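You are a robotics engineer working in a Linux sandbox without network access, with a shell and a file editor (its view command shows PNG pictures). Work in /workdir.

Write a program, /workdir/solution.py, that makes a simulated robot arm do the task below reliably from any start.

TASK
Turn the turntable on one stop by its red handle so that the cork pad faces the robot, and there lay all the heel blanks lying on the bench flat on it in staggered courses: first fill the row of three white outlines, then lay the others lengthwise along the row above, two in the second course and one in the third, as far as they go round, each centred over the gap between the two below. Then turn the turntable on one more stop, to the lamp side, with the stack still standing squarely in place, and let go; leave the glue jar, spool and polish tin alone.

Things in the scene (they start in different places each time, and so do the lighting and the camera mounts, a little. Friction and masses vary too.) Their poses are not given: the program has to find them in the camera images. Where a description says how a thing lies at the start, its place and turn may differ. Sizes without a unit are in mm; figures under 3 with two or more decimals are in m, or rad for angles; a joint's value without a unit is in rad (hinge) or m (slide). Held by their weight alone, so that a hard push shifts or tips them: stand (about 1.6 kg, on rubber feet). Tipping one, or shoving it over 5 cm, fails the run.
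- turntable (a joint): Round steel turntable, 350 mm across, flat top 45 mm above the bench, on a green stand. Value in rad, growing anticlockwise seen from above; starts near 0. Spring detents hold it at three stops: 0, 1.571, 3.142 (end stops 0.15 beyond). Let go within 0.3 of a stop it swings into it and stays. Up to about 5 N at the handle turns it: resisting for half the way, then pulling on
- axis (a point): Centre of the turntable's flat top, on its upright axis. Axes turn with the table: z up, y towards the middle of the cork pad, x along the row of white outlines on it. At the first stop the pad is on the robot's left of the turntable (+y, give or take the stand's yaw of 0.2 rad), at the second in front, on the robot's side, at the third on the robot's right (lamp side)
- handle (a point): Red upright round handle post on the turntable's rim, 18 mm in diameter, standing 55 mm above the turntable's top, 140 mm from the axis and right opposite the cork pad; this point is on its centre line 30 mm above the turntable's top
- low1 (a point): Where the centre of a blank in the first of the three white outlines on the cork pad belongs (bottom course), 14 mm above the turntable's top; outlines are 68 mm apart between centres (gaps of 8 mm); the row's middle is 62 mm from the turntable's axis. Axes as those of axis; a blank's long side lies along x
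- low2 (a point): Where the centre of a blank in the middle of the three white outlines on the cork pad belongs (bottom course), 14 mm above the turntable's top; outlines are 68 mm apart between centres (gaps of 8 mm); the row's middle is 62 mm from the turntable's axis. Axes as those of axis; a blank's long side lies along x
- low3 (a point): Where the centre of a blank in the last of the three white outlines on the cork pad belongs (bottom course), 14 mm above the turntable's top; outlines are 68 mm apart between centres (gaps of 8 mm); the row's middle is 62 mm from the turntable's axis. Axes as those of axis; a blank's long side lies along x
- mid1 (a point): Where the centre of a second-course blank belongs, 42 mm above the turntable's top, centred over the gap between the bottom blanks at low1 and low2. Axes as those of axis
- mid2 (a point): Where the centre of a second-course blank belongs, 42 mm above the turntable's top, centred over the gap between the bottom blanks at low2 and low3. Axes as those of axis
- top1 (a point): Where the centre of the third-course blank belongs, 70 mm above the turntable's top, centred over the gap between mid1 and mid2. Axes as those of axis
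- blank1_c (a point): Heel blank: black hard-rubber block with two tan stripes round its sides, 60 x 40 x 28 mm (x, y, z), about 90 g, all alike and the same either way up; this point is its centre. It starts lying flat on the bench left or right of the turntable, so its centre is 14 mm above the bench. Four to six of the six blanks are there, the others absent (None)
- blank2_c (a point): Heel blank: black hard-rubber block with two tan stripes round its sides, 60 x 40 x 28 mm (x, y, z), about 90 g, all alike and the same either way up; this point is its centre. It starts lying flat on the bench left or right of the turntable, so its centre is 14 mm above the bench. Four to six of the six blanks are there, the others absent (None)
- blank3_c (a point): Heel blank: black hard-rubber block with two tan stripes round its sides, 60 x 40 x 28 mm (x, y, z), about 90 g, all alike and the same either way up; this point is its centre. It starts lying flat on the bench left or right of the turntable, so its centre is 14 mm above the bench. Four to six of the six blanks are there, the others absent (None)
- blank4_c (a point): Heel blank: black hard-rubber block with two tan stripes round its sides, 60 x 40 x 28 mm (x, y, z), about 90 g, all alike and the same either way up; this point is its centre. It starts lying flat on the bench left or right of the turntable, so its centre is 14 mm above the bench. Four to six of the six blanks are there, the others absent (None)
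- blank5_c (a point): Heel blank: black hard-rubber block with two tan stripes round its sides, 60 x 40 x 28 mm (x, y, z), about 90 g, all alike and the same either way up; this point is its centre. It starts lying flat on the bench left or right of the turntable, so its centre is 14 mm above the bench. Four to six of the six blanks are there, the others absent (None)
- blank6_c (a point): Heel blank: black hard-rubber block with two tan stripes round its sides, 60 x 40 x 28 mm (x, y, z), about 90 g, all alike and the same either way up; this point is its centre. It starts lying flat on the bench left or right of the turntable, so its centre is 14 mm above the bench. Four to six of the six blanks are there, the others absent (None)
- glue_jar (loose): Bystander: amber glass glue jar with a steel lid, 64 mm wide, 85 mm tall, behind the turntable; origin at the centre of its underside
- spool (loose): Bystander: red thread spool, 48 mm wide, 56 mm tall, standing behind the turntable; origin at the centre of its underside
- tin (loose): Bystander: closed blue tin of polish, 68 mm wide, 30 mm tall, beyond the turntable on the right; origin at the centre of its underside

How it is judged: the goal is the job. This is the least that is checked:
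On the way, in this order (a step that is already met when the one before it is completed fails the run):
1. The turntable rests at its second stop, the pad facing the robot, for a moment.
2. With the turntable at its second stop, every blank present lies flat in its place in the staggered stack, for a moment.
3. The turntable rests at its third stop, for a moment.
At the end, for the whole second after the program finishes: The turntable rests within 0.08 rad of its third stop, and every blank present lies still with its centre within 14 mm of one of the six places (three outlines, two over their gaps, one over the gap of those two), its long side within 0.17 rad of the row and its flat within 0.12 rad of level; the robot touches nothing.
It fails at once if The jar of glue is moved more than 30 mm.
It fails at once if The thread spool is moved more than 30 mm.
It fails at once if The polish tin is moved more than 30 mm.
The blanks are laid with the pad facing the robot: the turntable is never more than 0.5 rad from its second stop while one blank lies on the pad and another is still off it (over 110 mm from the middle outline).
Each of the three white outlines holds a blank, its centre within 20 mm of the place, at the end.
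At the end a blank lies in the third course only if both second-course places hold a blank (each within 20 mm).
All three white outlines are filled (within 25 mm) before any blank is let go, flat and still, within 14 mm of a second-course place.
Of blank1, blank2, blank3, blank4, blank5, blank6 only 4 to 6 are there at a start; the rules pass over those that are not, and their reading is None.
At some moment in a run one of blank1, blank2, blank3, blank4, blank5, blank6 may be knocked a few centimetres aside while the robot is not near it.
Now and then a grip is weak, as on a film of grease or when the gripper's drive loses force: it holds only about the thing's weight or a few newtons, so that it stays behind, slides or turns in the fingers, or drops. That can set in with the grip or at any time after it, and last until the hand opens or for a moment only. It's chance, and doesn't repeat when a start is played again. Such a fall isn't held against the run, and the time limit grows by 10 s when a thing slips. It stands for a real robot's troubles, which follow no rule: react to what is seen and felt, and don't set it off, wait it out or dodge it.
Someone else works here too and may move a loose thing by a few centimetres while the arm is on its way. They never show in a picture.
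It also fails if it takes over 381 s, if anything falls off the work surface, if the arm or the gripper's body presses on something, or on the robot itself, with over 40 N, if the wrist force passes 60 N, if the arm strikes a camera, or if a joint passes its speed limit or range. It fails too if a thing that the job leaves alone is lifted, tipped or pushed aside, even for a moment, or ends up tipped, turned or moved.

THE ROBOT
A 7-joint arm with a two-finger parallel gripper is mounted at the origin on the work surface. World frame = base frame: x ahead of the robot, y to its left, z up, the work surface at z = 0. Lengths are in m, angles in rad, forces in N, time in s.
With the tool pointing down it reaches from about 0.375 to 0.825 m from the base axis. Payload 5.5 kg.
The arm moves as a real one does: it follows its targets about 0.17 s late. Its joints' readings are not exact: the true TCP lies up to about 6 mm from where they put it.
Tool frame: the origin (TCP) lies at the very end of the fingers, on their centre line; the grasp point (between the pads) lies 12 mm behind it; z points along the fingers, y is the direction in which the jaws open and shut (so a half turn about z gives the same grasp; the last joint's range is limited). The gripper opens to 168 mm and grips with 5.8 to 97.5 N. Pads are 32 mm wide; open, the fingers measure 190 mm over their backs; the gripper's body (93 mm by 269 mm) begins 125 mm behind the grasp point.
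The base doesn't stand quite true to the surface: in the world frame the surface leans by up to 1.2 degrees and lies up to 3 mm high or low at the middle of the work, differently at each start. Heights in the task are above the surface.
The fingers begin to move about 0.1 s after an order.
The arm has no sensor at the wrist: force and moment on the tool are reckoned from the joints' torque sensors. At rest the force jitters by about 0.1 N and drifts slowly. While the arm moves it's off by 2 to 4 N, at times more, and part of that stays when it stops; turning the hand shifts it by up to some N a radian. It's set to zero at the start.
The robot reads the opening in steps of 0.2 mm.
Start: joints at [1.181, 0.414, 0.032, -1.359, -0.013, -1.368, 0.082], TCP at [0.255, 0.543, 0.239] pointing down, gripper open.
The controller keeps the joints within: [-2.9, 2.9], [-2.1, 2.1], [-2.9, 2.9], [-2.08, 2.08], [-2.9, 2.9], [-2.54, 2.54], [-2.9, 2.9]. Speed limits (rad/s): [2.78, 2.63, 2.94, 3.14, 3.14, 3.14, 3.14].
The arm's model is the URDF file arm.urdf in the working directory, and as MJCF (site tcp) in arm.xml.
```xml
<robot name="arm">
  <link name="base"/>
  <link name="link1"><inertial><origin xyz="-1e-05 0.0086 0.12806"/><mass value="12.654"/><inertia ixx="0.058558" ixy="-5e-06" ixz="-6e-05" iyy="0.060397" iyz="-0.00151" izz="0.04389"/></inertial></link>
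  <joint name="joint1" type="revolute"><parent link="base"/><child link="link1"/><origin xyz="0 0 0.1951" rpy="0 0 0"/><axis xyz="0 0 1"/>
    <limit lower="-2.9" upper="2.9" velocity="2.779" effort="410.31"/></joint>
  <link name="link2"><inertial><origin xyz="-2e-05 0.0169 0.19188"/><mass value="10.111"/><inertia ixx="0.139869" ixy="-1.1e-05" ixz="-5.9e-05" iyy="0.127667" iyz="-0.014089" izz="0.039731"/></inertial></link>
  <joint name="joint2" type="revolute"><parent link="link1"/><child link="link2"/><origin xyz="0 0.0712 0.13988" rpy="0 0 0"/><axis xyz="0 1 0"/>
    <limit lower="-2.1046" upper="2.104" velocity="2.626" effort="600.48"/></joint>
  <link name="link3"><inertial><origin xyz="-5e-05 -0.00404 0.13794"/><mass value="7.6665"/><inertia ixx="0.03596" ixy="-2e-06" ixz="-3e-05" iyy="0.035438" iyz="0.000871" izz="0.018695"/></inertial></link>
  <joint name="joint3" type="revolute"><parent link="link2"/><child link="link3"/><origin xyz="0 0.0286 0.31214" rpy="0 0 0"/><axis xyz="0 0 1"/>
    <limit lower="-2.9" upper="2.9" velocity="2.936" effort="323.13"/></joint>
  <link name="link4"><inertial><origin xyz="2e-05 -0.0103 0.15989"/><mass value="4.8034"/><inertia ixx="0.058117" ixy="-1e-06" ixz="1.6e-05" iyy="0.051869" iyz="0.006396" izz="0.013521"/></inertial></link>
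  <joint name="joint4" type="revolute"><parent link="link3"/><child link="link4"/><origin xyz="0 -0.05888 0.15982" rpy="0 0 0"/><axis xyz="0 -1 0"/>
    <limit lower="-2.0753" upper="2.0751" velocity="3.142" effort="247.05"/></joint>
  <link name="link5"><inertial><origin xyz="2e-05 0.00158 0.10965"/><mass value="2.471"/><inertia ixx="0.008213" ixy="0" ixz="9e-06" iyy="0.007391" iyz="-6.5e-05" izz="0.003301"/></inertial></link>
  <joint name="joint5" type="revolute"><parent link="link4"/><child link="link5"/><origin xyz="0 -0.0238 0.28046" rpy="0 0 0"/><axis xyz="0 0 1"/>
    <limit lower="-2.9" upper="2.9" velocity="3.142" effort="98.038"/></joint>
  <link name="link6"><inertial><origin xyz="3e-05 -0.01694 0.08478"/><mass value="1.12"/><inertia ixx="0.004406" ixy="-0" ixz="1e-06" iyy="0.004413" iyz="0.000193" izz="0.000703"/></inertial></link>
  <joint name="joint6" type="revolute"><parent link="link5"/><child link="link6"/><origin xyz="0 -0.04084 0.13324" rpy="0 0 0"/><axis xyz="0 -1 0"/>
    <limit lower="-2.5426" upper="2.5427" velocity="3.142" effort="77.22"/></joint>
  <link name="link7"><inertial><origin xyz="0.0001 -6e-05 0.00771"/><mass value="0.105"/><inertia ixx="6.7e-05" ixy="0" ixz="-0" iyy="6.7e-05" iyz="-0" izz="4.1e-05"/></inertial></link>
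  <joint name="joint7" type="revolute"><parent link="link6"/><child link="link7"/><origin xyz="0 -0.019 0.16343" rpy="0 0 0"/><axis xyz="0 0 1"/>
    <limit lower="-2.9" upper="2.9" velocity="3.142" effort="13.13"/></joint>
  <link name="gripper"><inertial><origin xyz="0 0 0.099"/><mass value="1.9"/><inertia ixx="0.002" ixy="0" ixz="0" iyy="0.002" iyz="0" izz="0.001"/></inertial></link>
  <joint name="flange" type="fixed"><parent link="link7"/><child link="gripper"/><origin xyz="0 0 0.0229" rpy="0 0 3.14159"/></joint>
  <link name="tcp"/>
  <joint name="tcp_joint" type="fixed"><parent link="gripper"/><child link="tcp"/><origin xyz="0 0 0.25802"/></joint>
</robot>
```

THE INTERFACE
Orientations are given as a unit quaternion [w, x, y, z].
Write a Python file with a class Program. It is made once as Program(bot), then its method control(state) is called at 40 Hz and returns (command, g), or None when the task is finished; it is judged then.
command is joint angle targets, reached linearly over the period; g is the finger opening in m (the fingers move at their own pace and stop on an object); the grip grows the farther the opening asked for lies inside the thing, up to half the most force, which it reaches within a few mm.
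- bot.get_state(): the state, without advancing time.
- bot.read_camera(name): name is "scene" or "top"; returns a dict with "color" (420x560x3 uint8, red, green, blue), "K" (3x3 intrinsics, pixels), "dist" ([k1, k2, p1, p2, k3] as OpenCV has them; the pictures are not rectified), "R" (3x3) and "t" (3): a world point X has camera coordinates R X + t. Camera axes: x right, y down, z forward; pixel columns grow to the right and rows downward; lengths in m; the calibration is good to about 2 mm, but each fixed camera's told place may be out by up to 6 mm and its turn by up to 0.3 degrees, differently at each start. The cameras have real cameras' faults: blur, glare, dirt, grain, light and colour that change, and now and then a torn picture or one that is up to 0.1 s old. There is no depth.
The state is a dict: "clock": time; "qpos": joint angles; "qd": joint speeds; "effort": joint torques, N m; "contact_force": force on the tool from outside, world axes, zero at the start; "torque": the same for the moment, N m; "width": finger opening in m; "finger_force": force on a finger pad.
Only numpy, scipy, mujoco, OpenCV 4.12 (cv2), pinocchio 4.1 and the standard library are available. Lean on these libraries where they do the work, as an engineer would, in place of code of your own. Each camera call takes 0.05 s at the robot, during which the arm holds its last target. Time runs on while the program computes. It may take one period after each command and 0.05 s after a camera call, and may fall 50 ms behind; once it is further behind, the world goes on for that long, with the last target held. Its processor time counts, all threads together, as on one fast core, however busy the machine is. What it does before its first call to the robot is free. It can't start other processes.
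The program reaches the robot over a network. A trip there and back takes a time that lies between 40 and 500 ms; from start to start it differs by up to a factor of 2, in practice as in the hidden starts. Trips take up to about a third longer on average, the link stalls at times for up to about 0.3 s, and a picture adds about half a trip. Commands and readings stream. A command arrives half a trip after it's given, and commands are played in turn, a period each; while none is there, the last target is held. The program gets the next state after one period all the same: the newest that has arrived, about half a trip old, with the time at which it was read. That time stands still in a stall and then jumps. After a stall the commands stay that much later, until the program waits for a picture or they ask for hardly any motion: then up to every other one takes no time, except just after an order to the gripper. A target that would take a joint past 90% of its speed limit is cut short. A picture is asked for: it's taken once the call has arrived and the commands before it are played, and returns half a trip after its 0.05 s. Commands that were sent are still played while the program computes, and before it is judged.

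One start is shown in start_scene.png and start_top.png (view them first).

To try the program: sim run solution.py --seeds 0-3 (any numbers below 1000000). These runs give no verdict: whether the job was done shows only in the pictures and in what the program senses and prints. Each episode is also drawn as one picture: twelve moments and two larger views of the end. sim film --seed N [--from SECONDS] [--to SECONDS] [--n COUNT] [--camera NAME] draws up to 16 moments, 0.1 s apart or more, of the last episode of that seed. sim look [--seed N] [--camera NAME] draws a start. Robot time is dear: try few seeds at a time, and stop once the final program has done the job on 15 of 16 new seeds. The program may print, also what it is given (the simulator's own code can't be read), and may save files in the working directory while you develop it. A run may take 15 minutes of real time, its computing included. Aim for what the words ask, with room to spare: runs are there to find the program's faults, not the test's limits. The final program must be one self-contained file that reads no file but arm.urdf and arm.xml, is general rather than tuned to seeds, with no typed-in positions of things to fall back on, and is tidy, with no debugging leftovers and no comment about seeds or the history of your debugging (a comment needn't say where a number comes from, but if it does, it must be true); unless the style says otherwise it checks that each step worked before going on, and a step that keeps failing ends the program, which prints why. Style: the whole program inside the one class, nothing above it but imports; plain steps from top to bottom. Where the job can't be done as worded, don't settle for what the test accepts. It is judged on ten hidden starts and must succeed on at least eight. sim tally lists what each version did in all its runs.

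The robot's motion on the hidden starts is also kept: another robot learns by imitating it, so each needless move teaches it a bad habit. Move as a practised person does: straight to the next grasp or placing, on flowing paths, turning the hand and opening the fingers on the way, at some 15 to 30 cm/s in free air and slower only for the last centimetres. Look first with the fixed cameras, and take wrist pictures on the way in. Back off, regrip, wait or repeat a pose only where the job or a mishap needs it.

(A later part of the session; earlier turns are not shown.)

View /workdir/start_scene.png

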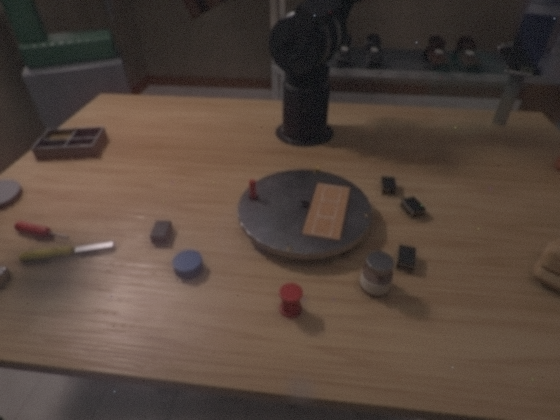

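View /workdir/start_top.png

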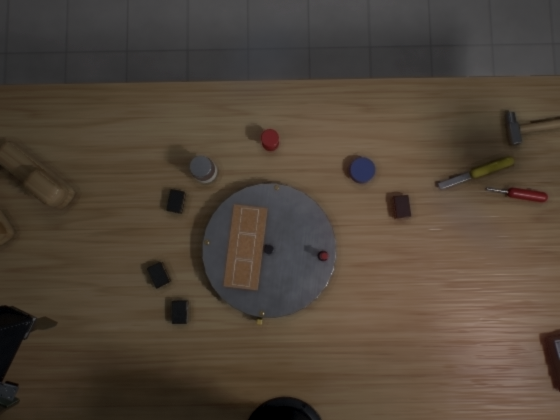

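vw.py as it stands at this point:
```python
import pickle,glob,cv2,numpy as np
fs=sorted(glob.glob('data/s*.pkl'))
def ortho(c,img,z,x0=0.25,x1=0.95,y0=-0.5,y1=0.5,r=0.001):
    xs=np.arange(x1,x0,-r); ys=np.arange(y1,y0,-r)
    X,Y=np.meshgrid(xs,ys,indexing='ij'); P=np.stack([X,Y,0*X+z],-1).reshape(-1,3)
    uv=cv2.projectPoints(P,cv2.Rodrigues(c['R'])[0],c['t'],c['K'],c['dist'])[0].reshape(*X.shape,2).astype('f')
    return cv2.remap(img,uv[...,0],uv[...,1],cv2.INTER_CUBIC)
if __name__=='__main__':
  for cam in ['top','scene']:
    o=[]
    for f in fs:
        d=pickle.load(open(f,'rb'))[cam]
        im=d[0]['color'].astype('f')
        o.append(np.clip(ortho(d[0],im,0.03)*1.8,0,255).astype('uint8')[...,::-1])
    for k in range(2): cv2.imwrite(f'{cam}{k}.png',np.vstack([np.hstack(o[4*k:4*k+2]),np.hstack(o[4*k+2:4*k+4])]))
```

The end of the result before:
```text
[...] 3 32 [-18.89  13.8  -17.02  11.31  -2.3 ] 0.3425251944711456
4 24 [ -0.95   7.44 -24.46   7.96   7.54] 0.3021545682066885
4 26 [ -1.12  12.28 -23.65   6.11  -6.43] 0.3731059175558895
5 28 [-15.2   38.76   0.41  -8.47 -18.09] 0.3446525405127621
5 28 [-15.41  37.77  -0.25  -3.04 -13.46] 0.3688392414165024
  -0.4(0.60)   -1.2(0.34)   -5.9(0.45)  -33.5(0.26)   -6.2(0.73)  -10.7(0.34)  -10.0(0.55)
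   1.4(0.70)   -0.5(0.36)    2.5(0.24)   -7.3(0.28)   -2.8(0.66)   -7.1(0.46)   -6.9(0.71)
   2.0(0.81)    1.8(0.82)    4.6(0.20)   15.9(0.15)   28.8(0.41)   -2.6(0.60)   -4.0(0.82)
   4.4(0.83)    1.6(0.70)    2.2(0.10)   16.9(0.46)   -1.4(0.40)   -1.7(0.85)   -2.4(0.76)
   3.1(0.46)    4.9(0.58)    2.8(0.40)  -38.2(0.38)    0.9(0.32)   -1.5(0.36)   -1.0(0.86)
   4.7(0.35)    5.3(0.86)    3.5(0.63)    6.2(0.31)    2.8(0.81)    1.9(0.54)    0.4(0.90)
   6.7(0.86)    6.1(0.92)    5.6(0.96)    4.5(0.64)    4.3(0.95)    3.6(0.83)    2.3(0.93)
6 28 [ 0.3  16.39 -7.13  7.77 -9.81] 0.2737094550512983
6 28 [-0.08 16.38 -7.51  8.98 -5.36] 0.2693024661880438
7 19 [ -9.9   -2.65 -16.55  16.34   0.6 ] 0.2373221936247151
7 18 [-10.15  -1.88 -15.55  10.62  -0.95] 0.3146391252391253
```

```bash
cd /workdir; cp base.py v1.py; cat >> v1.py <<'E'

    def features(self, v):
        log = np.log(v.colour + 0.15 * v.colour[::8, ::8].mean())
        v.grey = log[..., 2] - log[..., 0]
        v.bright = log.mean(-1)
        v.rubber = 1.5 * v.grey - log[..., 0]
        return v

    def look(self, name):
        shot = self.bot.read_camera(name)
        return self.features(self.view(name, shot))

    @staticmethod
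    def grid(x, y, z):
        X, Y = np.meshgrid(x, y, indexing="ij")
        return np.stack([X, Y, np.full_like(X, z)], -1)

    @staticmethod
    def sides(size, z, grow=0.0, centre=(0, 0), count=8):
        a, b = np.asarray(size[:2]) / 2
        t, one = np.linspace(-0.8, 0.8, count), np.ones(count)
        flat = np.vstack([np.c_[t * a, one * (b + grow)], np.c_[t * a, -one * (b + grow)],
                          np.c_[one * (a + grow), t * b], np.c_[-one * (a + grow), t * b]]) + centre
        return np.c_[flat, np.full(len(flat), z)]

    @staticmethod
    def ring(radius, z, centre=(0, 0), count=48):
        a = np.arange(count) * 2 * np.pi / count
        return np.c_[centre[0] + radius * np.cos(a), centre[1] + radius * np.sin(a), np.full(count, z)]

    def contrast(self, v, image, poses, inside, outside):
        return self.sample(v, image, self.carry_points(poses, inside)) - self.sample(v, image, self.carry_points(poses, outside))

    @staticmethod
    def search(score, pose, span, first=(5, 5, 5), rounds=4):
        span, counts = np.array(span, float), np.array(first)
        for _ in range(rounds):
            poses = pose + span * np.stack(np.meshgrid(*[np.linspace(-1, 1, n) for n in counts]), -1).reshape(-1, 3)
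            scores = score(poses)
            pose, span, counts = poses[scores.argmax()], span * 1.6 / (counts - 1), np.array([5, 5, 5])
        return pose, scores.max()

    def table_score(self, v, poses):
        z, row, d = self.TABLE_TOP, (0, self.ROW_OFFSET), 0.003
        rim = self.contrast(v, v.grey, poses, self.ring(self.TABLE_RADIUS - d, z), self.ring(self.TABLE_RADIUS + d, z))
        pad = self.contrast(v, v.grey, poses, self.sides(self.PAD, z, d, row, 12), self.sides(self.PAD, z, -d, row, 12))
        return rim.mean(1) + pad.mean(1)

    def find_table(self, v):
        step = 0.005
        grid = self.grid(np.arange(0.15, 0.95, step), np.arange(-0.4, 0.4, step), self.TABLE_TOP)
        r = np.hypot(*np.mgrid[-40:41, -40:41]) * step - self.TABLE_RADIUS
        kernel = (-np.sign(r) * (abs(r) < 0.02)).astype(np.float32)
        response = cv2.filter2D(self.sample(v, v.grey, grid), -1, kernel)
        centre = grid.reshape(-1, 3)[response.argmax()]
        score = lambda poses: self.table_score(v, poses)
        pose, _ = self.search(score, np.r_[centre[:2], 0], (0.004, 0.004, np.pi), (3, 3, 127), 1)
        return self.search(score, pose, (0.008, 0.008, 0.06), rounds=5)

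    def blank_sides(self, v, poses, top):
        c = self.contrast(v, v.rubber, poses, self.sides(self.BLANK, top, -0.003), self.sides(self.BLANK, top, 0.003))
        return c.reshape(len(poses), 4, -1).mean(-1)

    def blank_score(self, v, poses, top):
        return np.sqrt(np.maximum(self.blank_sides(v, poses, top), 0) + 0.02).sum(1)

    def find_blanks(self, v):
        step, top = 0.004, self.BLANK[2]
        grid = self.grid(np.arange(0.2, 0.86, step), np.arange(-0.56, 0.56, step), top)
        flat = self.sample(v, v.rubber, grid)
        blob = cv2.GaussianBlur(flat, (0, 0), 2.5) - cv2.GaussianBlur(flat, (0, 0), 8)
        peaks = (blob == cv2.dilate(blob, np.ones((7, 7)))) & (blob > 0.1)
        found = []
        for centre in grid[peaks][np.argsort(-blob[peaks])[:16]]:
            pose, s = self.search(lambda p: self.blank_score(v, p, top), np.r_[centre[:2], 0], (0.008, 0.008, np.pi / 2), (5, 5, 13))
            found.append((pose, np.sort(self.blank_sides(v, pose[None], top)[0]), s))
        return found

    def level_bench(self, top, scene, table):
        step, rows, cols, reach = 0.002, 50, 40, 18
        grid = self.grid(np.arange(0.15, 0.93, step), np.arange(-0.56, 0.56, 2 * step), 0.0)
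        grain = []
        for v in (top, scene):
            flat = self.sample(v, v.bright, grid)
            grain.append(np.clip(cv2.GaussianBlur(flat, (0, 0), 2, sigmaY=1.2) - cv2.GaussianBlur(flat, (0, 0), 2, sigmaY=5), -0.025, 0.025))
        spots, shifts = [], []
        for i in range(reach, len(grid) - rows - reach, rows // 2):
            for j in range(0, grid.shape[1] - cols + 1, cols):
                c = cv2.matchTemplate(grain[1][i - reach:i + rows + reach, j:j + cols], grain[0][i:i + rows, j:j + cols], cv2.TM_CCOEFF_NORMED).ravel()
                m = c[1:-1].argmax() + 1
                if c[m] > max(0.5, c[m - 1], c[m + 1]):
                    spots.append(grid[i + rows // 2, j + cols // 2])
                    shifts.append(step * (m - reach + 0.5 * (c[m - 1] - c[m + 1]) / (c[m - 1] + c[m + 1] - 2 * c[m])))
        seen, _ = self.search(lambda p: self.table_score(scene, p), table + [np.median(shifts), 0, 0], (0.016, 0.02, 0.02), (7, 9, 3), 5)
        marks = np.array([[0, self.ROW_OFFSET, self.TABLE_TOP], [0, 0, self.TABLE_TOP]])
        from_top = np.vstack([spots, self.carry_points(table, marks)])
        from_scene = np.vstack([spots + np.outer(shifts, [1, 0, 0]), self.carry_points(seen, marks)])
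        heights = from_top[:, 2]
        rays = from_scene @ scene.R.T + scene.t

        def plane(p):
            turn = cv2.Rodrigues(np.r_[p[:2], 0])[0]
            middle = np.r_[table[:2], 0]
            return turn, middle + [0, 0, p[2]] - turn @ middle

        def drop(eye, rays, turn, origin):
            eye, rays = turn.T @ (eye - origin), rays @ turn
            return eye + rays * ((heights - eye[2]) / rays[:, 2])[:, None]

        def misfit(p):
            turn = cv2.Rodrigues(p[3:6])[0]
            R, t = turn @ scene.R, turn @ scene.t + p[6:]
            gap = (drop(-R.T @ t, rays @ R, *plane(p)) - drop(top.eye, from_top - top.eye, *plane(p)))
            gap = np.r_[gap[:, 0], gap[-2:, 1]] / 0.001
            return np.r_[gap / (1 + gap ** 2) ** 0.25, p / np.repeat([0.012, 0.002, 0.003, 0.004], [2, 1, 3, 3])]

        fit = least_squares(misfit, np.zeros(9), x_scale=0.003)
        self.bench_turn, self.bench_origin = plane(fit.x)
        self.scene_fix = fit.x[3:]
        print('level', len(spots), np.round(fit.x * 1000, 1), np.round(seen - table, 4))

    def job(self):
        self.q = np.array(self.state["qpos"]); self.opening = self.state["width"]
        shots = {n: self.bot.read_camera(n) for n in ("top", "scene")}
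        top, scene = (self.features(self.view(n, s)) for n, s in shots.items())
        table, _ = self.find_table(top)
        self.level_bench(top, scene, table)
        top = self.features(self.view("top", shots["top"]))
        table, _ = self.find_table(top)
        blanks = [p for p, c, s in self.find_blanks(top) if c[0] > .15 and c[1] > .25 and np.hypot(*(p - table)[:2]) > .18]
        print(table, blanks)
        self.pose = self.tool_pose(self.q)
        def at(a, z): return np.r_[table[0] + .14 * np.cos(a), table[1] + .14 * np.sin(a), z, a]
        a = table[2] - np.pi / 2
        yield from self.move([(at(a, .15), .28), (at(a, .105), .15), (at(a, .068), .08)], .06)
        yield from self.wait(.3)
        self.opening = .019
        yield from self.wait(1.0)
        self.look('top'); self.look('scene')
        yield from self.move([(at(b, .068), .12) for b in np.linspace(a, a + np.pi / 2, 30)[1:]])
        yield from self.wait(.3)
        self.look('top'); self.look('scene')
        self.opening = .06
        yield from self.wait(.4)
        yield from self.move([(self.pose + [0, 0, .07, 0], .2)])
        self.look('top'); self.look('scene')
        table[2] += np.pi / 2
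        slots = [(-.068, 0), (.068, 0), (0, 0), (-.034, 1), (.034, 1), (0, 2)]
        for k, (b, (x, lv)) in enumerate(zip(blanks, slots)):
            yaw = self.wrap(b[2]); hi = .045 + .028 * lv + .06
            g = np.r_[b[:2], .011, yaw]
            yield from self.move([(np.r_[g[:2], max(hi, .13), yaw], .25), (g + [0, 0, .062, 0], .2)], .062)
            self.look('scene'); self.look('top')
            yield from self.move([(g + [0, 0, .02, 0], .1), (g, .04)])
            yield from self.wait(.2)
            for w in ([.0398, .0395, .039, .038, .036, .039] if k == 0 else [.039]):
                self.opening = w
                yield from self.wait(.7)
            self.look('scene'); self.look('top')
            s = self.carry_points(table, [[x, .062, .045 + .028 * lv + .011]])[0]
            s = np.r_[s, yaw + self.wrap(table[2] - yaw)]
            yield from self.move([(np.r_[g[:2], hi, yaw], .2), (np.r_[s[:2], hi, s[3]], .25), (s + [0, 0, .008, 0], .08)])
            yield from self.wait(.3)
            f0 = self.state['contact_force'][2]
            for i in range(80):
                self.pose = self.pose - [0, 0, .0002, 0]; self.q = self.inverse(self.pose, self.q)
                yield self.q, self.opening
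                if self.state['contact_force'][2] - f0 > 6: break
            print('touch', self.state['clock'], (self.pose - s)[2], (self.tool_pose(self.state['qpos']) - s)[2])
            yield from self.wait(.5)
            self.opening = .062
            self.look('scene'); self.look('top')
            yield from self.move([(self.pose + [0, 0, .06, 0], .2)])
            self.look('scene')
E
cat > mk.py <<'E'
import sys
src=open(sys.argv[1]).read()
open('dev.py','w').write(src+'''

import pickle, time, os
_P=Program
class _Bot:
    def __init__(s,bot,p): s.b=bot; s.p=p
    def get_state(s): return s.b.get_state()
    def read_camera(s,n):
        r=s.b.read_camera(n); s.p.shots.append(dict(name=n,shot=r,t=s.b.get_state()['clock'],q=s.p.q.copy(),opening=s.p.opening,pose=np.copy(getattr(s.p,'pose',0)),cal=(s.p.bench_turn,s.p.bench_origin,s.p.scene_fix),table=np.copy(getattr(s.p,'table',0)))); return r
class Program(_P):
    def __init__(s,bot):
        s.shots=[]; s.log=[]; s.notes=[]
        super().__init__(_Bot(bot,s))
    def note(s,*a):
        print('%.1f'%s.state['clock'],*[np.round(x,4) if isinstance(x,(np.ndarray,float,np.floating)) else x for x in a])
    def save(s):
        key='%.5f'%abs(s.shots[0]['shot']['t'][1])
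        pickle.dump((s.shots,s.log),open('/workdir/data/r%s.pkl'%key,'wb')); print('saved',key)
    def control(s,st):
        try: r=super().control(st)
        except Exception:
            s.save(); raise
        if r is None: s.save()
        else: s.log.append((st,r[0].copy(),r[1],s.pose.copy()))
        return r
''')
E
cat > t1.py <<'E'
from v1 import *
import pickle,glob,time
np.set_printoptions(precision=3,suppress=True,linewidth=200)
for f in sorted(glob.glob('data/s*.pkl')):
    P=Program(None); d=pickle.load(open(f,'rb')); t=time.time()
    top,sc=(P.features(P.view(n,d[n][0])) for n in('top','scene'))
    tb,s=P.find_table(top); t1=time.time(); P.level_bench(top,sc,tb); t2=time.time()
    top=P.features(P.view('top',d['top'][0])); b=P.find_blanks(top); print(tb,s,t1-t,t2-t1,time.time()-t2)
    for x in b: print('   ',*x)
E
python t1.py
```

```text
level 55 [  5.5 -20.1   0.   -2.1   0.3  -0.1   2.8   1.2   1.3] [ 0.004  0.003 -0.044]
[0.549 0.029 0.034] 0.41598046 0.07564210891723633 0.35868382453918457 0.10271334648132324
    [ 0.698 -0.221  0.503] [0.107 0.323 0.599 0.697] 2.575478
    [ 0.563  0.276 -0.367] [0.5   0.504 0.588 0.641] 3.0380516
    [ 0.514 -0.26  -0.025] [0.485 0.494 0.506 0.582] 2.929238
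    [0.34  0.254 0.287] [0.417 0.47  0.504 0.599] 2.8722467
    [ 0.417 -0.329 -0.096] [0.285 0.347 0.418 0.424] 2.4853392
    [ 0.552 -0.343 -0.515] [0.3   0.31  0.352 0.414] 2.4090037
    [ 0.544  0.019 -1.374] [0.007 0.008 0.218 0.427] 1.4863789
    [ 0.756  0.227 -0.882] [0.018 0.209 0.22  0.251] 1.6835371
    [ 0.421  0.106 -0.57 ] [0.011 0.063 0.167 0.262] 1.4287486
    [ 0.47   0.164 -1.529] [-0.002  0.037  0.155  0.384] 1.4347279
    [ 0.672 -0.482 -0.827] [0.041 0.092 0.109 0.279] 1.4872551
    [0.393 0.059 1.334] [-0.001  0.006  0.154  0.28 ] 1.2685627
    [ 0.52  -0.126  0.157] [0.037 0.061 0.267 0.471] 1.7587428
    [ 0.398 -0.01  -1.403] [-0.003  0.023  0.129  0.392] 1.3768914
    [ 0.703 -0.003 -1.717] [-0.001  0.028  0.117  0.343] 1.3339018
    [0.687 0.11  0.   ] [0.002 0.039 0.232 0.243] 1.4054286
level 52 [ 17.5 -10.2   0.3   1.2   1.   -1.6   1.4  -0.8   3.2] [ 0.001  0.002 -0.013]
[ 0.501 -0.015 -0.146] 0.41099405 0.06008434295654297 0.3786776065826416 0.10291409492492676
    [ 0.694 -0.242  0.618] [0.074 0.898 1.027 1.043] 3.3196855
    [ 0.535  0.278 -0.199] [0.547 0.607 0.677 0.746] 3.255353
    [ 0.376 -0.269 -0.199] [0.422 0.657 0.7   0.807] 3.245836
    [ 0.607 -0.323 -0.132] [0.525 0.588 0.75  0.762] 3.2792122
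    [ 0.445  0.294 -0.088] [0.524 0.585 0.72  0.754] 3.2550354
    [0.426 0.222 0.046] [0.552 0.578 0.658 0.771] 3.24264
    [ 0.514 -0.029 -1.393] [0.008 0.041 0.202 0.558] 1.6451352
    [0.388 0.093 1.267] [-0.011  0.116  0.162  0.436] 1.6119246
    [0.644 0.051 1.267] [0.025 0.153 0.155 0.3  ] 1.6121677
    [ 0.666 -0.445  1.518] [0.047 0.162 0.186 0.192] 1.5992787
    [0.646 0.014 0.042] [0.004 0.043 0.365 0.478] 1.732528
    [ 0.742  0.241 -0.744] [0.047 0.174 0.255 0.275] 1.7684109
    [ 0.671 -0.486 -1.185] [-0.017  0.034  0.289  0.492] 1.645188
    [0.446 0.132 1.267] [0.036 0.059 0.151 0.507] 1.6581728
    [0.35  0.043 1.047] [0.024 0.036 0.253 0.37 ] 1.5937474
    [ 0.346 -0.028 -1.571] [-0.016  0.032  0.223  0.535] 1.6073604
level 43 [ 0.5 19.4 -0.9 -2.  -3.7  0.1 -7.1  3.8 -3.3] [ 0.011 -0.01  -0.007]
[0.583 0.008 0.17 ] 0.4960388 0.05908846855163574 0.34841179847717285 0.10051679611206055
    [ 0.318  0.314 -0.105] [0.821 0.904 0.912 1.119] 3.9114683
    [0.492 0.267 0.042] [0.78  0.792 0.819 0.924] 3.6833124
    [ 0.636  0.319 -0.304] [0.732 0.741 0.811 0.828] 3.571899
    [ 0.705 -0.219 -1.221] [0.057 0.531 0.63  0.797] 2.7309642
    [ 0.571 -0.261  0.025] [0.429 0.553 0.62  0.673] 3.0594473
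    [ 0.445 -0.345 -0.549] [0.387 0.437 0.527 0.619] 2.8528323
    [ 0.601 -0.003 -1.188] [-0.001  0.034  0.2    0.718] 1.7013737
    [ 0.667 -0.467  1.508] [0.064 0.227 0.275 0.434] 2.0041952
    [ 0.656 -0.442 -1.617] [0.06  0.219 0.307 0.339] 1.9441476
    [ 0.77   0.229 -1.089] [0.117 0.136 0.456 0.502] 2.1778433
    [ 0.499  0.134 -1.491] [0.021 0.056 0.269 0.616] 1.8144689
    [0.434 0.069 0.507] [0.053 0.122 0.203 0.385] 1.7566524
    [ 0.636  0.157 -1.188] [0.02  0.072 0.192 0.494] 1.681576
    [ 0.653 -0.134  0.262] [0.067 0.187 0.384 0.408] 2.039587
    [0.698 0.107 0.865] [0.021 0.117 0.204 0.289] 1.6027119
    [ 0.637 -0.566  1.137] [0.065 0.116 0.131 0.45 ] 1.7344184
level 55 [13.5 -1.6  1.3  4.2  0.9 -1.5 -1.4 -7.1  1.5] [-0.011 -0.003  0.001]
[ 0.513 -0.023 -0.189] 0.26073313 0.05838465690612793 0.3518667221069336 0.1021275520324707
    [ 0.753 -0.213  0.565] [0.057 0.519 0.602 0.693] 2.6436005
    [ 0.313 -0.306 -0.287] [0.464 0.628 0.678 0.727] 3.2004938
    [0.338 0.326 0.08 ] [0.547 0.559 0.657 0.681] 3.1740274
    [0.433 0.306 0.042] [0.491 0.524 0.642 0.659] 3.0908403
    [ 0.59  -0.245  0.461] [0.287 0.431 0.482 0.486] 2.6449897
    [ 0.505 -0.036 -1.592] [0.014 0.015 0.16  0.412] 1.453454
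    [ 0.736  0.21  -0.744] [0.009 0.12  0.129 0.187] 1.385781
    [ 0.468 -0.135 -1.194] [-0.006  0.002  0.186  0.368] 1.3674608
    [0.364 0.039 1.047] [0.017 0.026 0.21  0.211] 1.367623
    [ 0.38  -0.108 -1.022] [0.014 0.019 0.025 0.322] 1.1798235
    [ 0.365 -0.073 -1.229] [0.015 0.015 0.025 0.338] 1.1864707
    [0.758 0.214 0.804] [0.008 0.087 0.132 0.188] 1.3397752
    [ 0.402  0.078 -0.681] [-0.01   0.059  0.143  0.217] 1.3129122
    [ 0.355 -0.03  -1.359] [-0.001  0.011  0.161  0.308] 1.3144113
    [ 0.412 -0.144 -0.668] [0.008 0.014 0.018 0.282] 1.0945868
    [0.435 0.119 0.325] [0.011 0.019 0.149 0.162] 1.2103047
level 43 [20.1  6.2 -0.  -0.1 -4.1 -1.2 -4.4 -0.9 -1.4] [ 0.003 -0.009 -0.013]
[ 0.499 -0.019 -0.091] 0.41118374 0.05750393867492676 0.3667275905609131 0.10135030746459961
    [ 0.72  -0.229  0.984] [0.062 0.648 0.846 0.956] 3.022227
    [0.412 0.273 0.063] [0.583 0.606 0.727 0.857] 3.3684416
    [ 0.545 -0.346 -0.27 ] [0.337 0.534 0.649 0.747] 3.0358925
    [ 0.453 -0.244  0.237] [0.341 0.508 0.638 0.725] 3.0013206
    [ 0.512 -0.033 -1.309] [-0.015  0.051  0.198  0.738] 1.745081
    [ 0.382 -0.338 -0.549] [0.244 0.571 0.617 0.625] 2.8840575
    [ 0.666 -0.479 -0.848] [0.099 0.124 0.273 0.346] 1.870538
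    [ 0.661 -0.447 -0.769] [0.076 0.221 0.236 0.262] 1.837456
    [ 0.71   0.275 -0.827] [0.122 0.137 0.405 0.433] 2.099187
    [0.368 0.065 0.094] [0.033 0.109 0.245 0.556] 1.8629993
    [ 0.42   0.119 -0.304] [0.026 0.079 0.369 0.396] 1.7971544
    [0.579 0.11  1.192] [-0.003  0.057  0.248  0.478] 1.6429474
    [0.534 0.116 1.267] [0.016 0.08  0.088 0.539] 1.5807425
    [ 0.645  0.051 -0.203] [0.005 0.048 0.135 0.491] 1.5266955
    [ 0.345 -0.038 -1.529] [0.007 0.05  0.216 0.487] 1.6283786
    [ 0.599 -0.138  0.601] [-0.003  0.026  0.043  0.481] 1.3148526
level 46 [ 1.4 16.8  0.8  4.2 -3.   0.5 -1.2 -4.7 -0.3] [-0.005 -0.005 -0.003]
[ 0.506  0.039 -0.159] 0.47018814 0.058835744857788086 0.3732914924621582 0.10153365135192871
    [ 0.712 -0.243  0.452] [0.054 0.494 0.717 0.73 ] 2.7146664
    [ 0.402  0.369 -0.088] [0.577 0.58  0.735 0.737] 3.2856064
    [0.577 0.331 0.436] [0.59  0.619 0.665 0.67 ] 3.238357
    [ 0.446 -0.278 -0.245] [0.496 0.581 0.658 0.67 ] 3.1479897
    [0.438 0.277 0.046] [0.487 0.513 0.614 0.702] 3.087421
    [ 0.404 -0.359  0.279] [0.304 0.425 0.442 0.473] 2.618175
    [ 0.625 -0.303 -0.191] [0.297 0.37  0.387 0.455] 2.514863
    [0.491 0.029 1.129] [-0.01   0.025  0.186  0.565] 1.5725441
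    [ 0.768  0.259 -0.951] [0.022 0.252 0.279 0.288] 1.828358
    [ 0.754  0.249 -0.989] [0.024 0.143 0.26  0.323] 1.7281548
    [ 0.668 -0.475  1.466] [0.057 0.146 0.147 0.249] 1.6130893
    [ 0.659 -0.443 -0.727] [0.063 0.131 0.155 0.197] 1.5611554
    [0.648 0.095 0.419] [0.026 0.056 0.17  0.319] 1.5092673
    [ 0.397  0.143 -0.882] [0.015 0.087 0.171 0.259] 1.4790215
    [ 0.351  0.027 -1.571] [-0.001  0.022  0.146  0.443] 1.433059
    [ 0.461  0.184 -1.403] [0.004 0.047 0.271 0.32 ] 1.5338142
level 53 [ 4.8 13.4 -0.2  0.4  1.6 -1.  -1.5  0.5 -0.9] [0.005 0.    0.019]
[ 0.508 -0.024 -0.041] 0.47264495 0.054795026779174805 0.3515632152557373 0.10096955299377441
    [ 0.712 -0.174  0.871] [0.072 0.645 0.947 0.988] 3.1056037
    [ 0.328  0.307 -0.245] [0.697 0.718 0.736 0.787] 3.4735465
    [ 0.341 -0.301 -0.436] [0.551 0.65  0.78  0.891] 3.4234478
    [0.426 0.322 0.27 ] [0.647 0.656 0.661 0.721] 3.3246922
    [ 0.632 -0.292  0.017] [0.481 0.484 0.722 0.751] 3.1572104
    [ 0.636  0.317 -0.367] [0.481 0.569 0.605 0.633] 3.0739157
    [ 0.519 -0.036 -1.397] [0.006 0.028 0.225 0.539] 1.6241655
    [ 0.752  0.277 -0.461] [0.045 0.256 0.265 0.299] 1.8791969
    [ 0.652 -0.441 -0.811] [0.048 0.16  0.198 0.212] 1.6349612
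    [ 0.674 -0.484 -1.439] [0.035 0.086 0.324 0.384] 1.7805953
    [ 0.73   0.046 -0.934] [0.059 0.153 0.159 0.431] 1.7909555
    [ 0.384 -0.109  1.072] [0.017 0.02  0.078 0.294] 1.2655828
    [ 0.338 -0.051 -0.873] [-0.017  0.083  0.194  0.399] 1.5732633
    [ 0.358 -0.09  -0.22 ] [0.012 0.034 0.135 0.212] 1.2876238
    [0.591 0.107 1.351] [0.005 0.073 0.214 0.343] 1.5489233
    [0.637 0.052 0.846] [0.029 0.09  0.101 0.278] 1.446433
level 35 [11.1 -9.   0.7  2.4  2.7 -1.5  2.1 -3.9  2.5] [-0.009  0.004  0.008]
[ 0.544  0.024 -0.118] 0.4297853 0.057297468185424805 0.36647820472717285 0.11632537841796875
    [ 0.755 -0.291  0.586] [0.038 0.705 0.769 0.848] 2.91079
    [ 0.389  0.25  -0.22 ] [0.592 0.642 0.676 0.71 ] 3.284917
    [ 0.495 -0.238  0.08 ] [0.421 0.623 0.665 0.667] 3.1219587
    [0.499 0.224 0.157] [0.436 0.475 0.519 0.577] 2.8862524
    [ 0.55  -0.351  0.262] [0.341 0.582 0.609 0.616] 2.9669764
    [ 0.631  0.236 -0.174] [0.387 0.472 0.493 0.672] 2.8874834
    [0.531 0.015 1.056] [0.011 0.046 0.187 0.545] 1.6405709
    [0.747 0.245 0.848] [0.015 0.131 0.242 0.325] 1.6740208
    [ 0.724  0.239 -0.844] [0.012 0.193 0.233 0.259] 1.6724396
    [ 0.69   0.081 -0.377] [0.017 0.093 0.206 0.255] 1.5276558
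    [ 0.8    0.023 -1.424] [0.095 0.106 0.138 0.487] 1.803415
    [ 0.429  0.121 -0.744] [0.01  0.073 0.182 0.269] 1.4650362
    [ 0.388  0.009 -1.529] [0.004 0.029 0.157 0.418] 1.4584569
    [ 0.662 -0.441 -1.634] [0.026 0.099 0.142 0.167] 1.3948021
    [ 0.666 -0.077  0.76 ] [0.003 0.023 0.04  0.416] 1.2635517
    [ 0.693 -0.035  1.472] [0.01  0.07  0.087 0.32 ] 1.3818234
```

```bash
cd /workdir; python mk.py v1.py; time sim run dev.py --seeds 2
```

```text
seed 2: stopped at 46.33 s: the force at the wrist passed 60 N (46.33 s, 0.24 s of it while the program computed)
  peaks (forces smoothed over 0.04 s; joint_speed as a share of its limit): {'wrist_N': 60.77, 'joint_speed': 0.65}; upsets: ['blank1 was moved 19 mm at 12.0 s']
  printed:
    level 52 [ 17.5 -10.2   0.3   1.2   1.   -1.6   1.4  -0.8   3.2] [ 0.0006  0.0021 -0.0132]
    [ 0.501216   -0.0145136  -0.15439965] [array([ 0.53504   ,  0.2776    , -0.19896753]), array([ 0.375744  , -0.26896   , -0.19896753]), array([ 0.60736   , -0.32304   , -0.13194689]), array([ 0.44464   ,  0.293984  , -0.08796459]), array([0.4264    , 0.222144  , 0.04607669])]
    touch 23.4167 -0.00020000000000000573 0.0019674942692897504
    touch 34.2417 -0.0031999999999999876 -0.0010604819712641822
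    touch 46.025 -0.0033999999999999864 -0.000537349863045794
seed 2 drawn, picture: /workdir/pics/film_9_2.png
1 run

real	1m27.636s
user	0m0.062s
sys	0m0.015s
```

```bash
cd /workdir; sim film --seed 2 --from 3 --to 26 --n 16
```

View /workdir/pics/film_9_2.png

```text
picture: /workdir/pics/part_0_2.png
```

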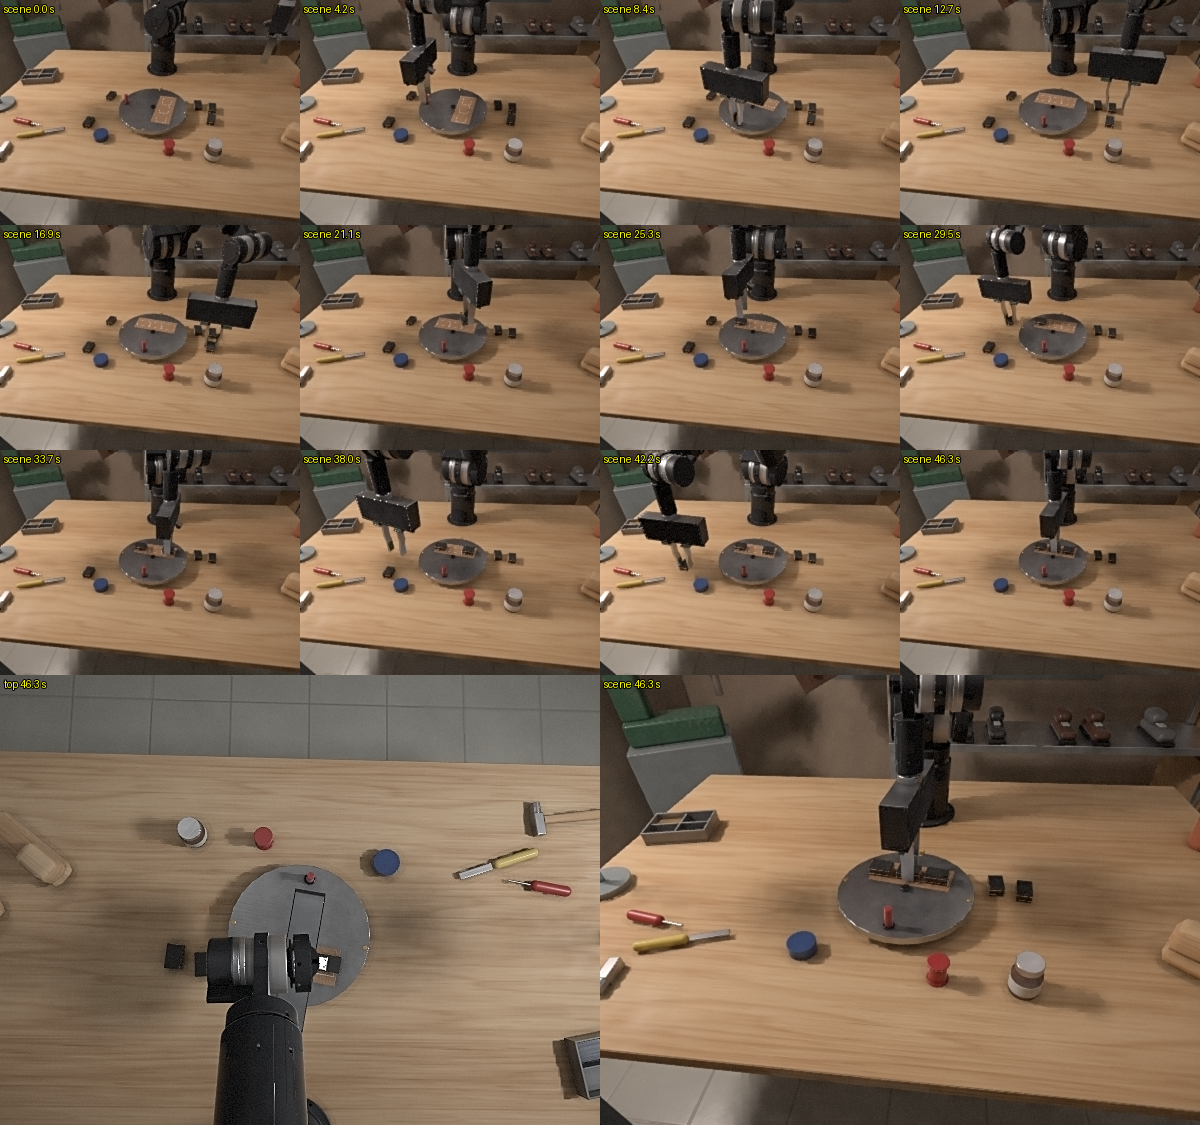

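View /workdir/pics/part_0_2.png

```bash
cd /workdir; python - <<'E'
s=open('mk.py').read()
s=s.replace("table=np.copy(getattr(s.p,'table',0)))); return r","table=np.copy(getattr(s.p,'table',0)))); s.p.put('shot',s.p.shots[-1]); return r")
a=s.index("    def save(s):"); b=s.index("''')")
s=s[:a]+'''    def put(s,kind,x):
        if not hasattr(s,'f'):
            key='%.4f'%abs(s.shots[0]['shot']['t'][1]); s.f=open('/workdir/data/r%s.pkl'%key,'wb'); print('file',key)
        pickle.dump((kind,x),s.f); s.f.flush()
    def control(s,st):
        r=super().control(st)
        if r is not None: s.put('log',(st,r[0].copy(),r[1],s.pose.copy()))
        return r
'''+s[b:]
open('mk.py','w').write(s)
s=open('v1.py').read()
s=s.replace("self.pose - [0, 0, .0002, 0]","self.pose - [0, 0, .00012, 0]").replace("range(80)","range(120)").replace("- f0 > 6","- f0 > 4").replace("s + [0, 0, .008, 0]","s + [0, 0, .006, 0]")
s=s.replace("[.0398, .0395, .039, .038, .036, .039] if k == 0 else [.039]","[.0404,.040,.0398, .0395, .039, .038, .036, .0395] if k == 0 else [.0395]")
open('v1.py','w').write(s)
E
cat > ld.py <<'E'
import pickle,numpy as np
def load(k):
    f=open(f'/workdir/data/r{k}.pkl','rb'); o={'shot':[],'log':[]}
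    try:
        while 1:
            a,x=pickle.load(f); o[a].append(x)
    except (EOFError,pickle.UnpicklingError): pass
    return o['shot'],o['log']
E
python mk.py v1.py; time sim run dev.py --seeds 8; python -c "import matplotlib"
```

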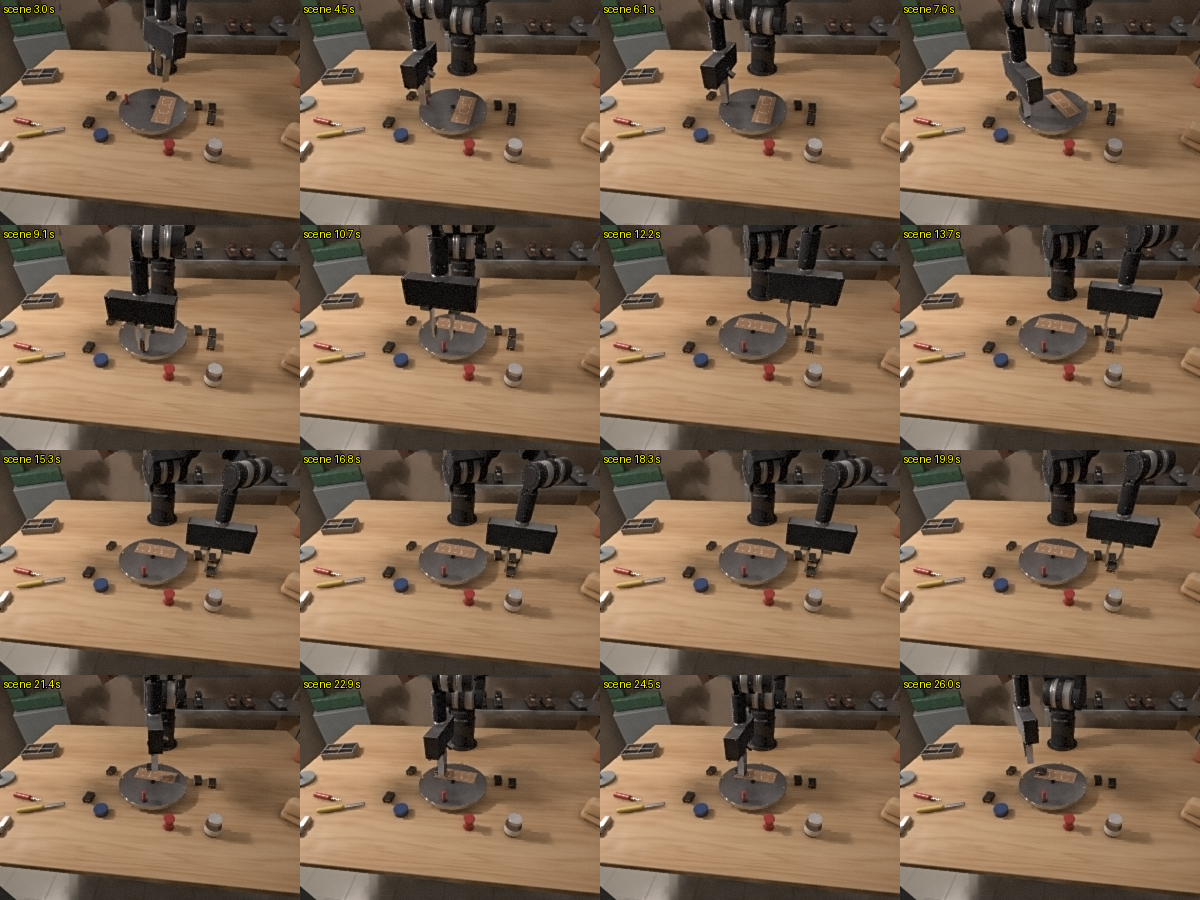

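```text
seed 8: stopped at 32.90 s: the force at the wrist passed 60 N (32.9 s, 0.22 s of it while the program computed)
  peaks (forces smoothed over 0.04 s; joint_speed as a share of its limit): {'wrist_N': 63.35, 'joint_speed': 0.41}; upsets: ['blank4 knocked at 24.0 s', 'blank1 was moved 16 mm at 32.8 s']
  printed:
    file 0.5815
    level 53 [-2.5  5.9 -0.9 -1.5 -2.7  1.5  3.9  3.8 -1.2] [0.0118 0.0019 0.    ]
    [0.5888864  0.0356912  0.12516765] [array([ 0.382016  ,  0.346656  , -0.12147492]), array([ 0.31104   , -0.284256  , -0.44401176]), array([ 0.675104 , -0.263808 ,  0.5152212]), array([ 0.612384  ,  0.308896  , -0.06283185]), array([0.4864 , 0.24864, 0.     ]), array([ 0.536     , -0.3136    , -0.36651914])]
    touch 27.025 -0.002520000000000182 -0.00022925723087124233
seed 8 drawn, picture: /workdir/pics/film_10_8.png
1 run

real	1m10.810s
user	0m0.069s
sys	0m0.013s
Traceback (most recent call last):
  File "<string>", line 1, in <module>
    import matplotlib
ModuleNotFoundError: No module named 'matplotlib'
```

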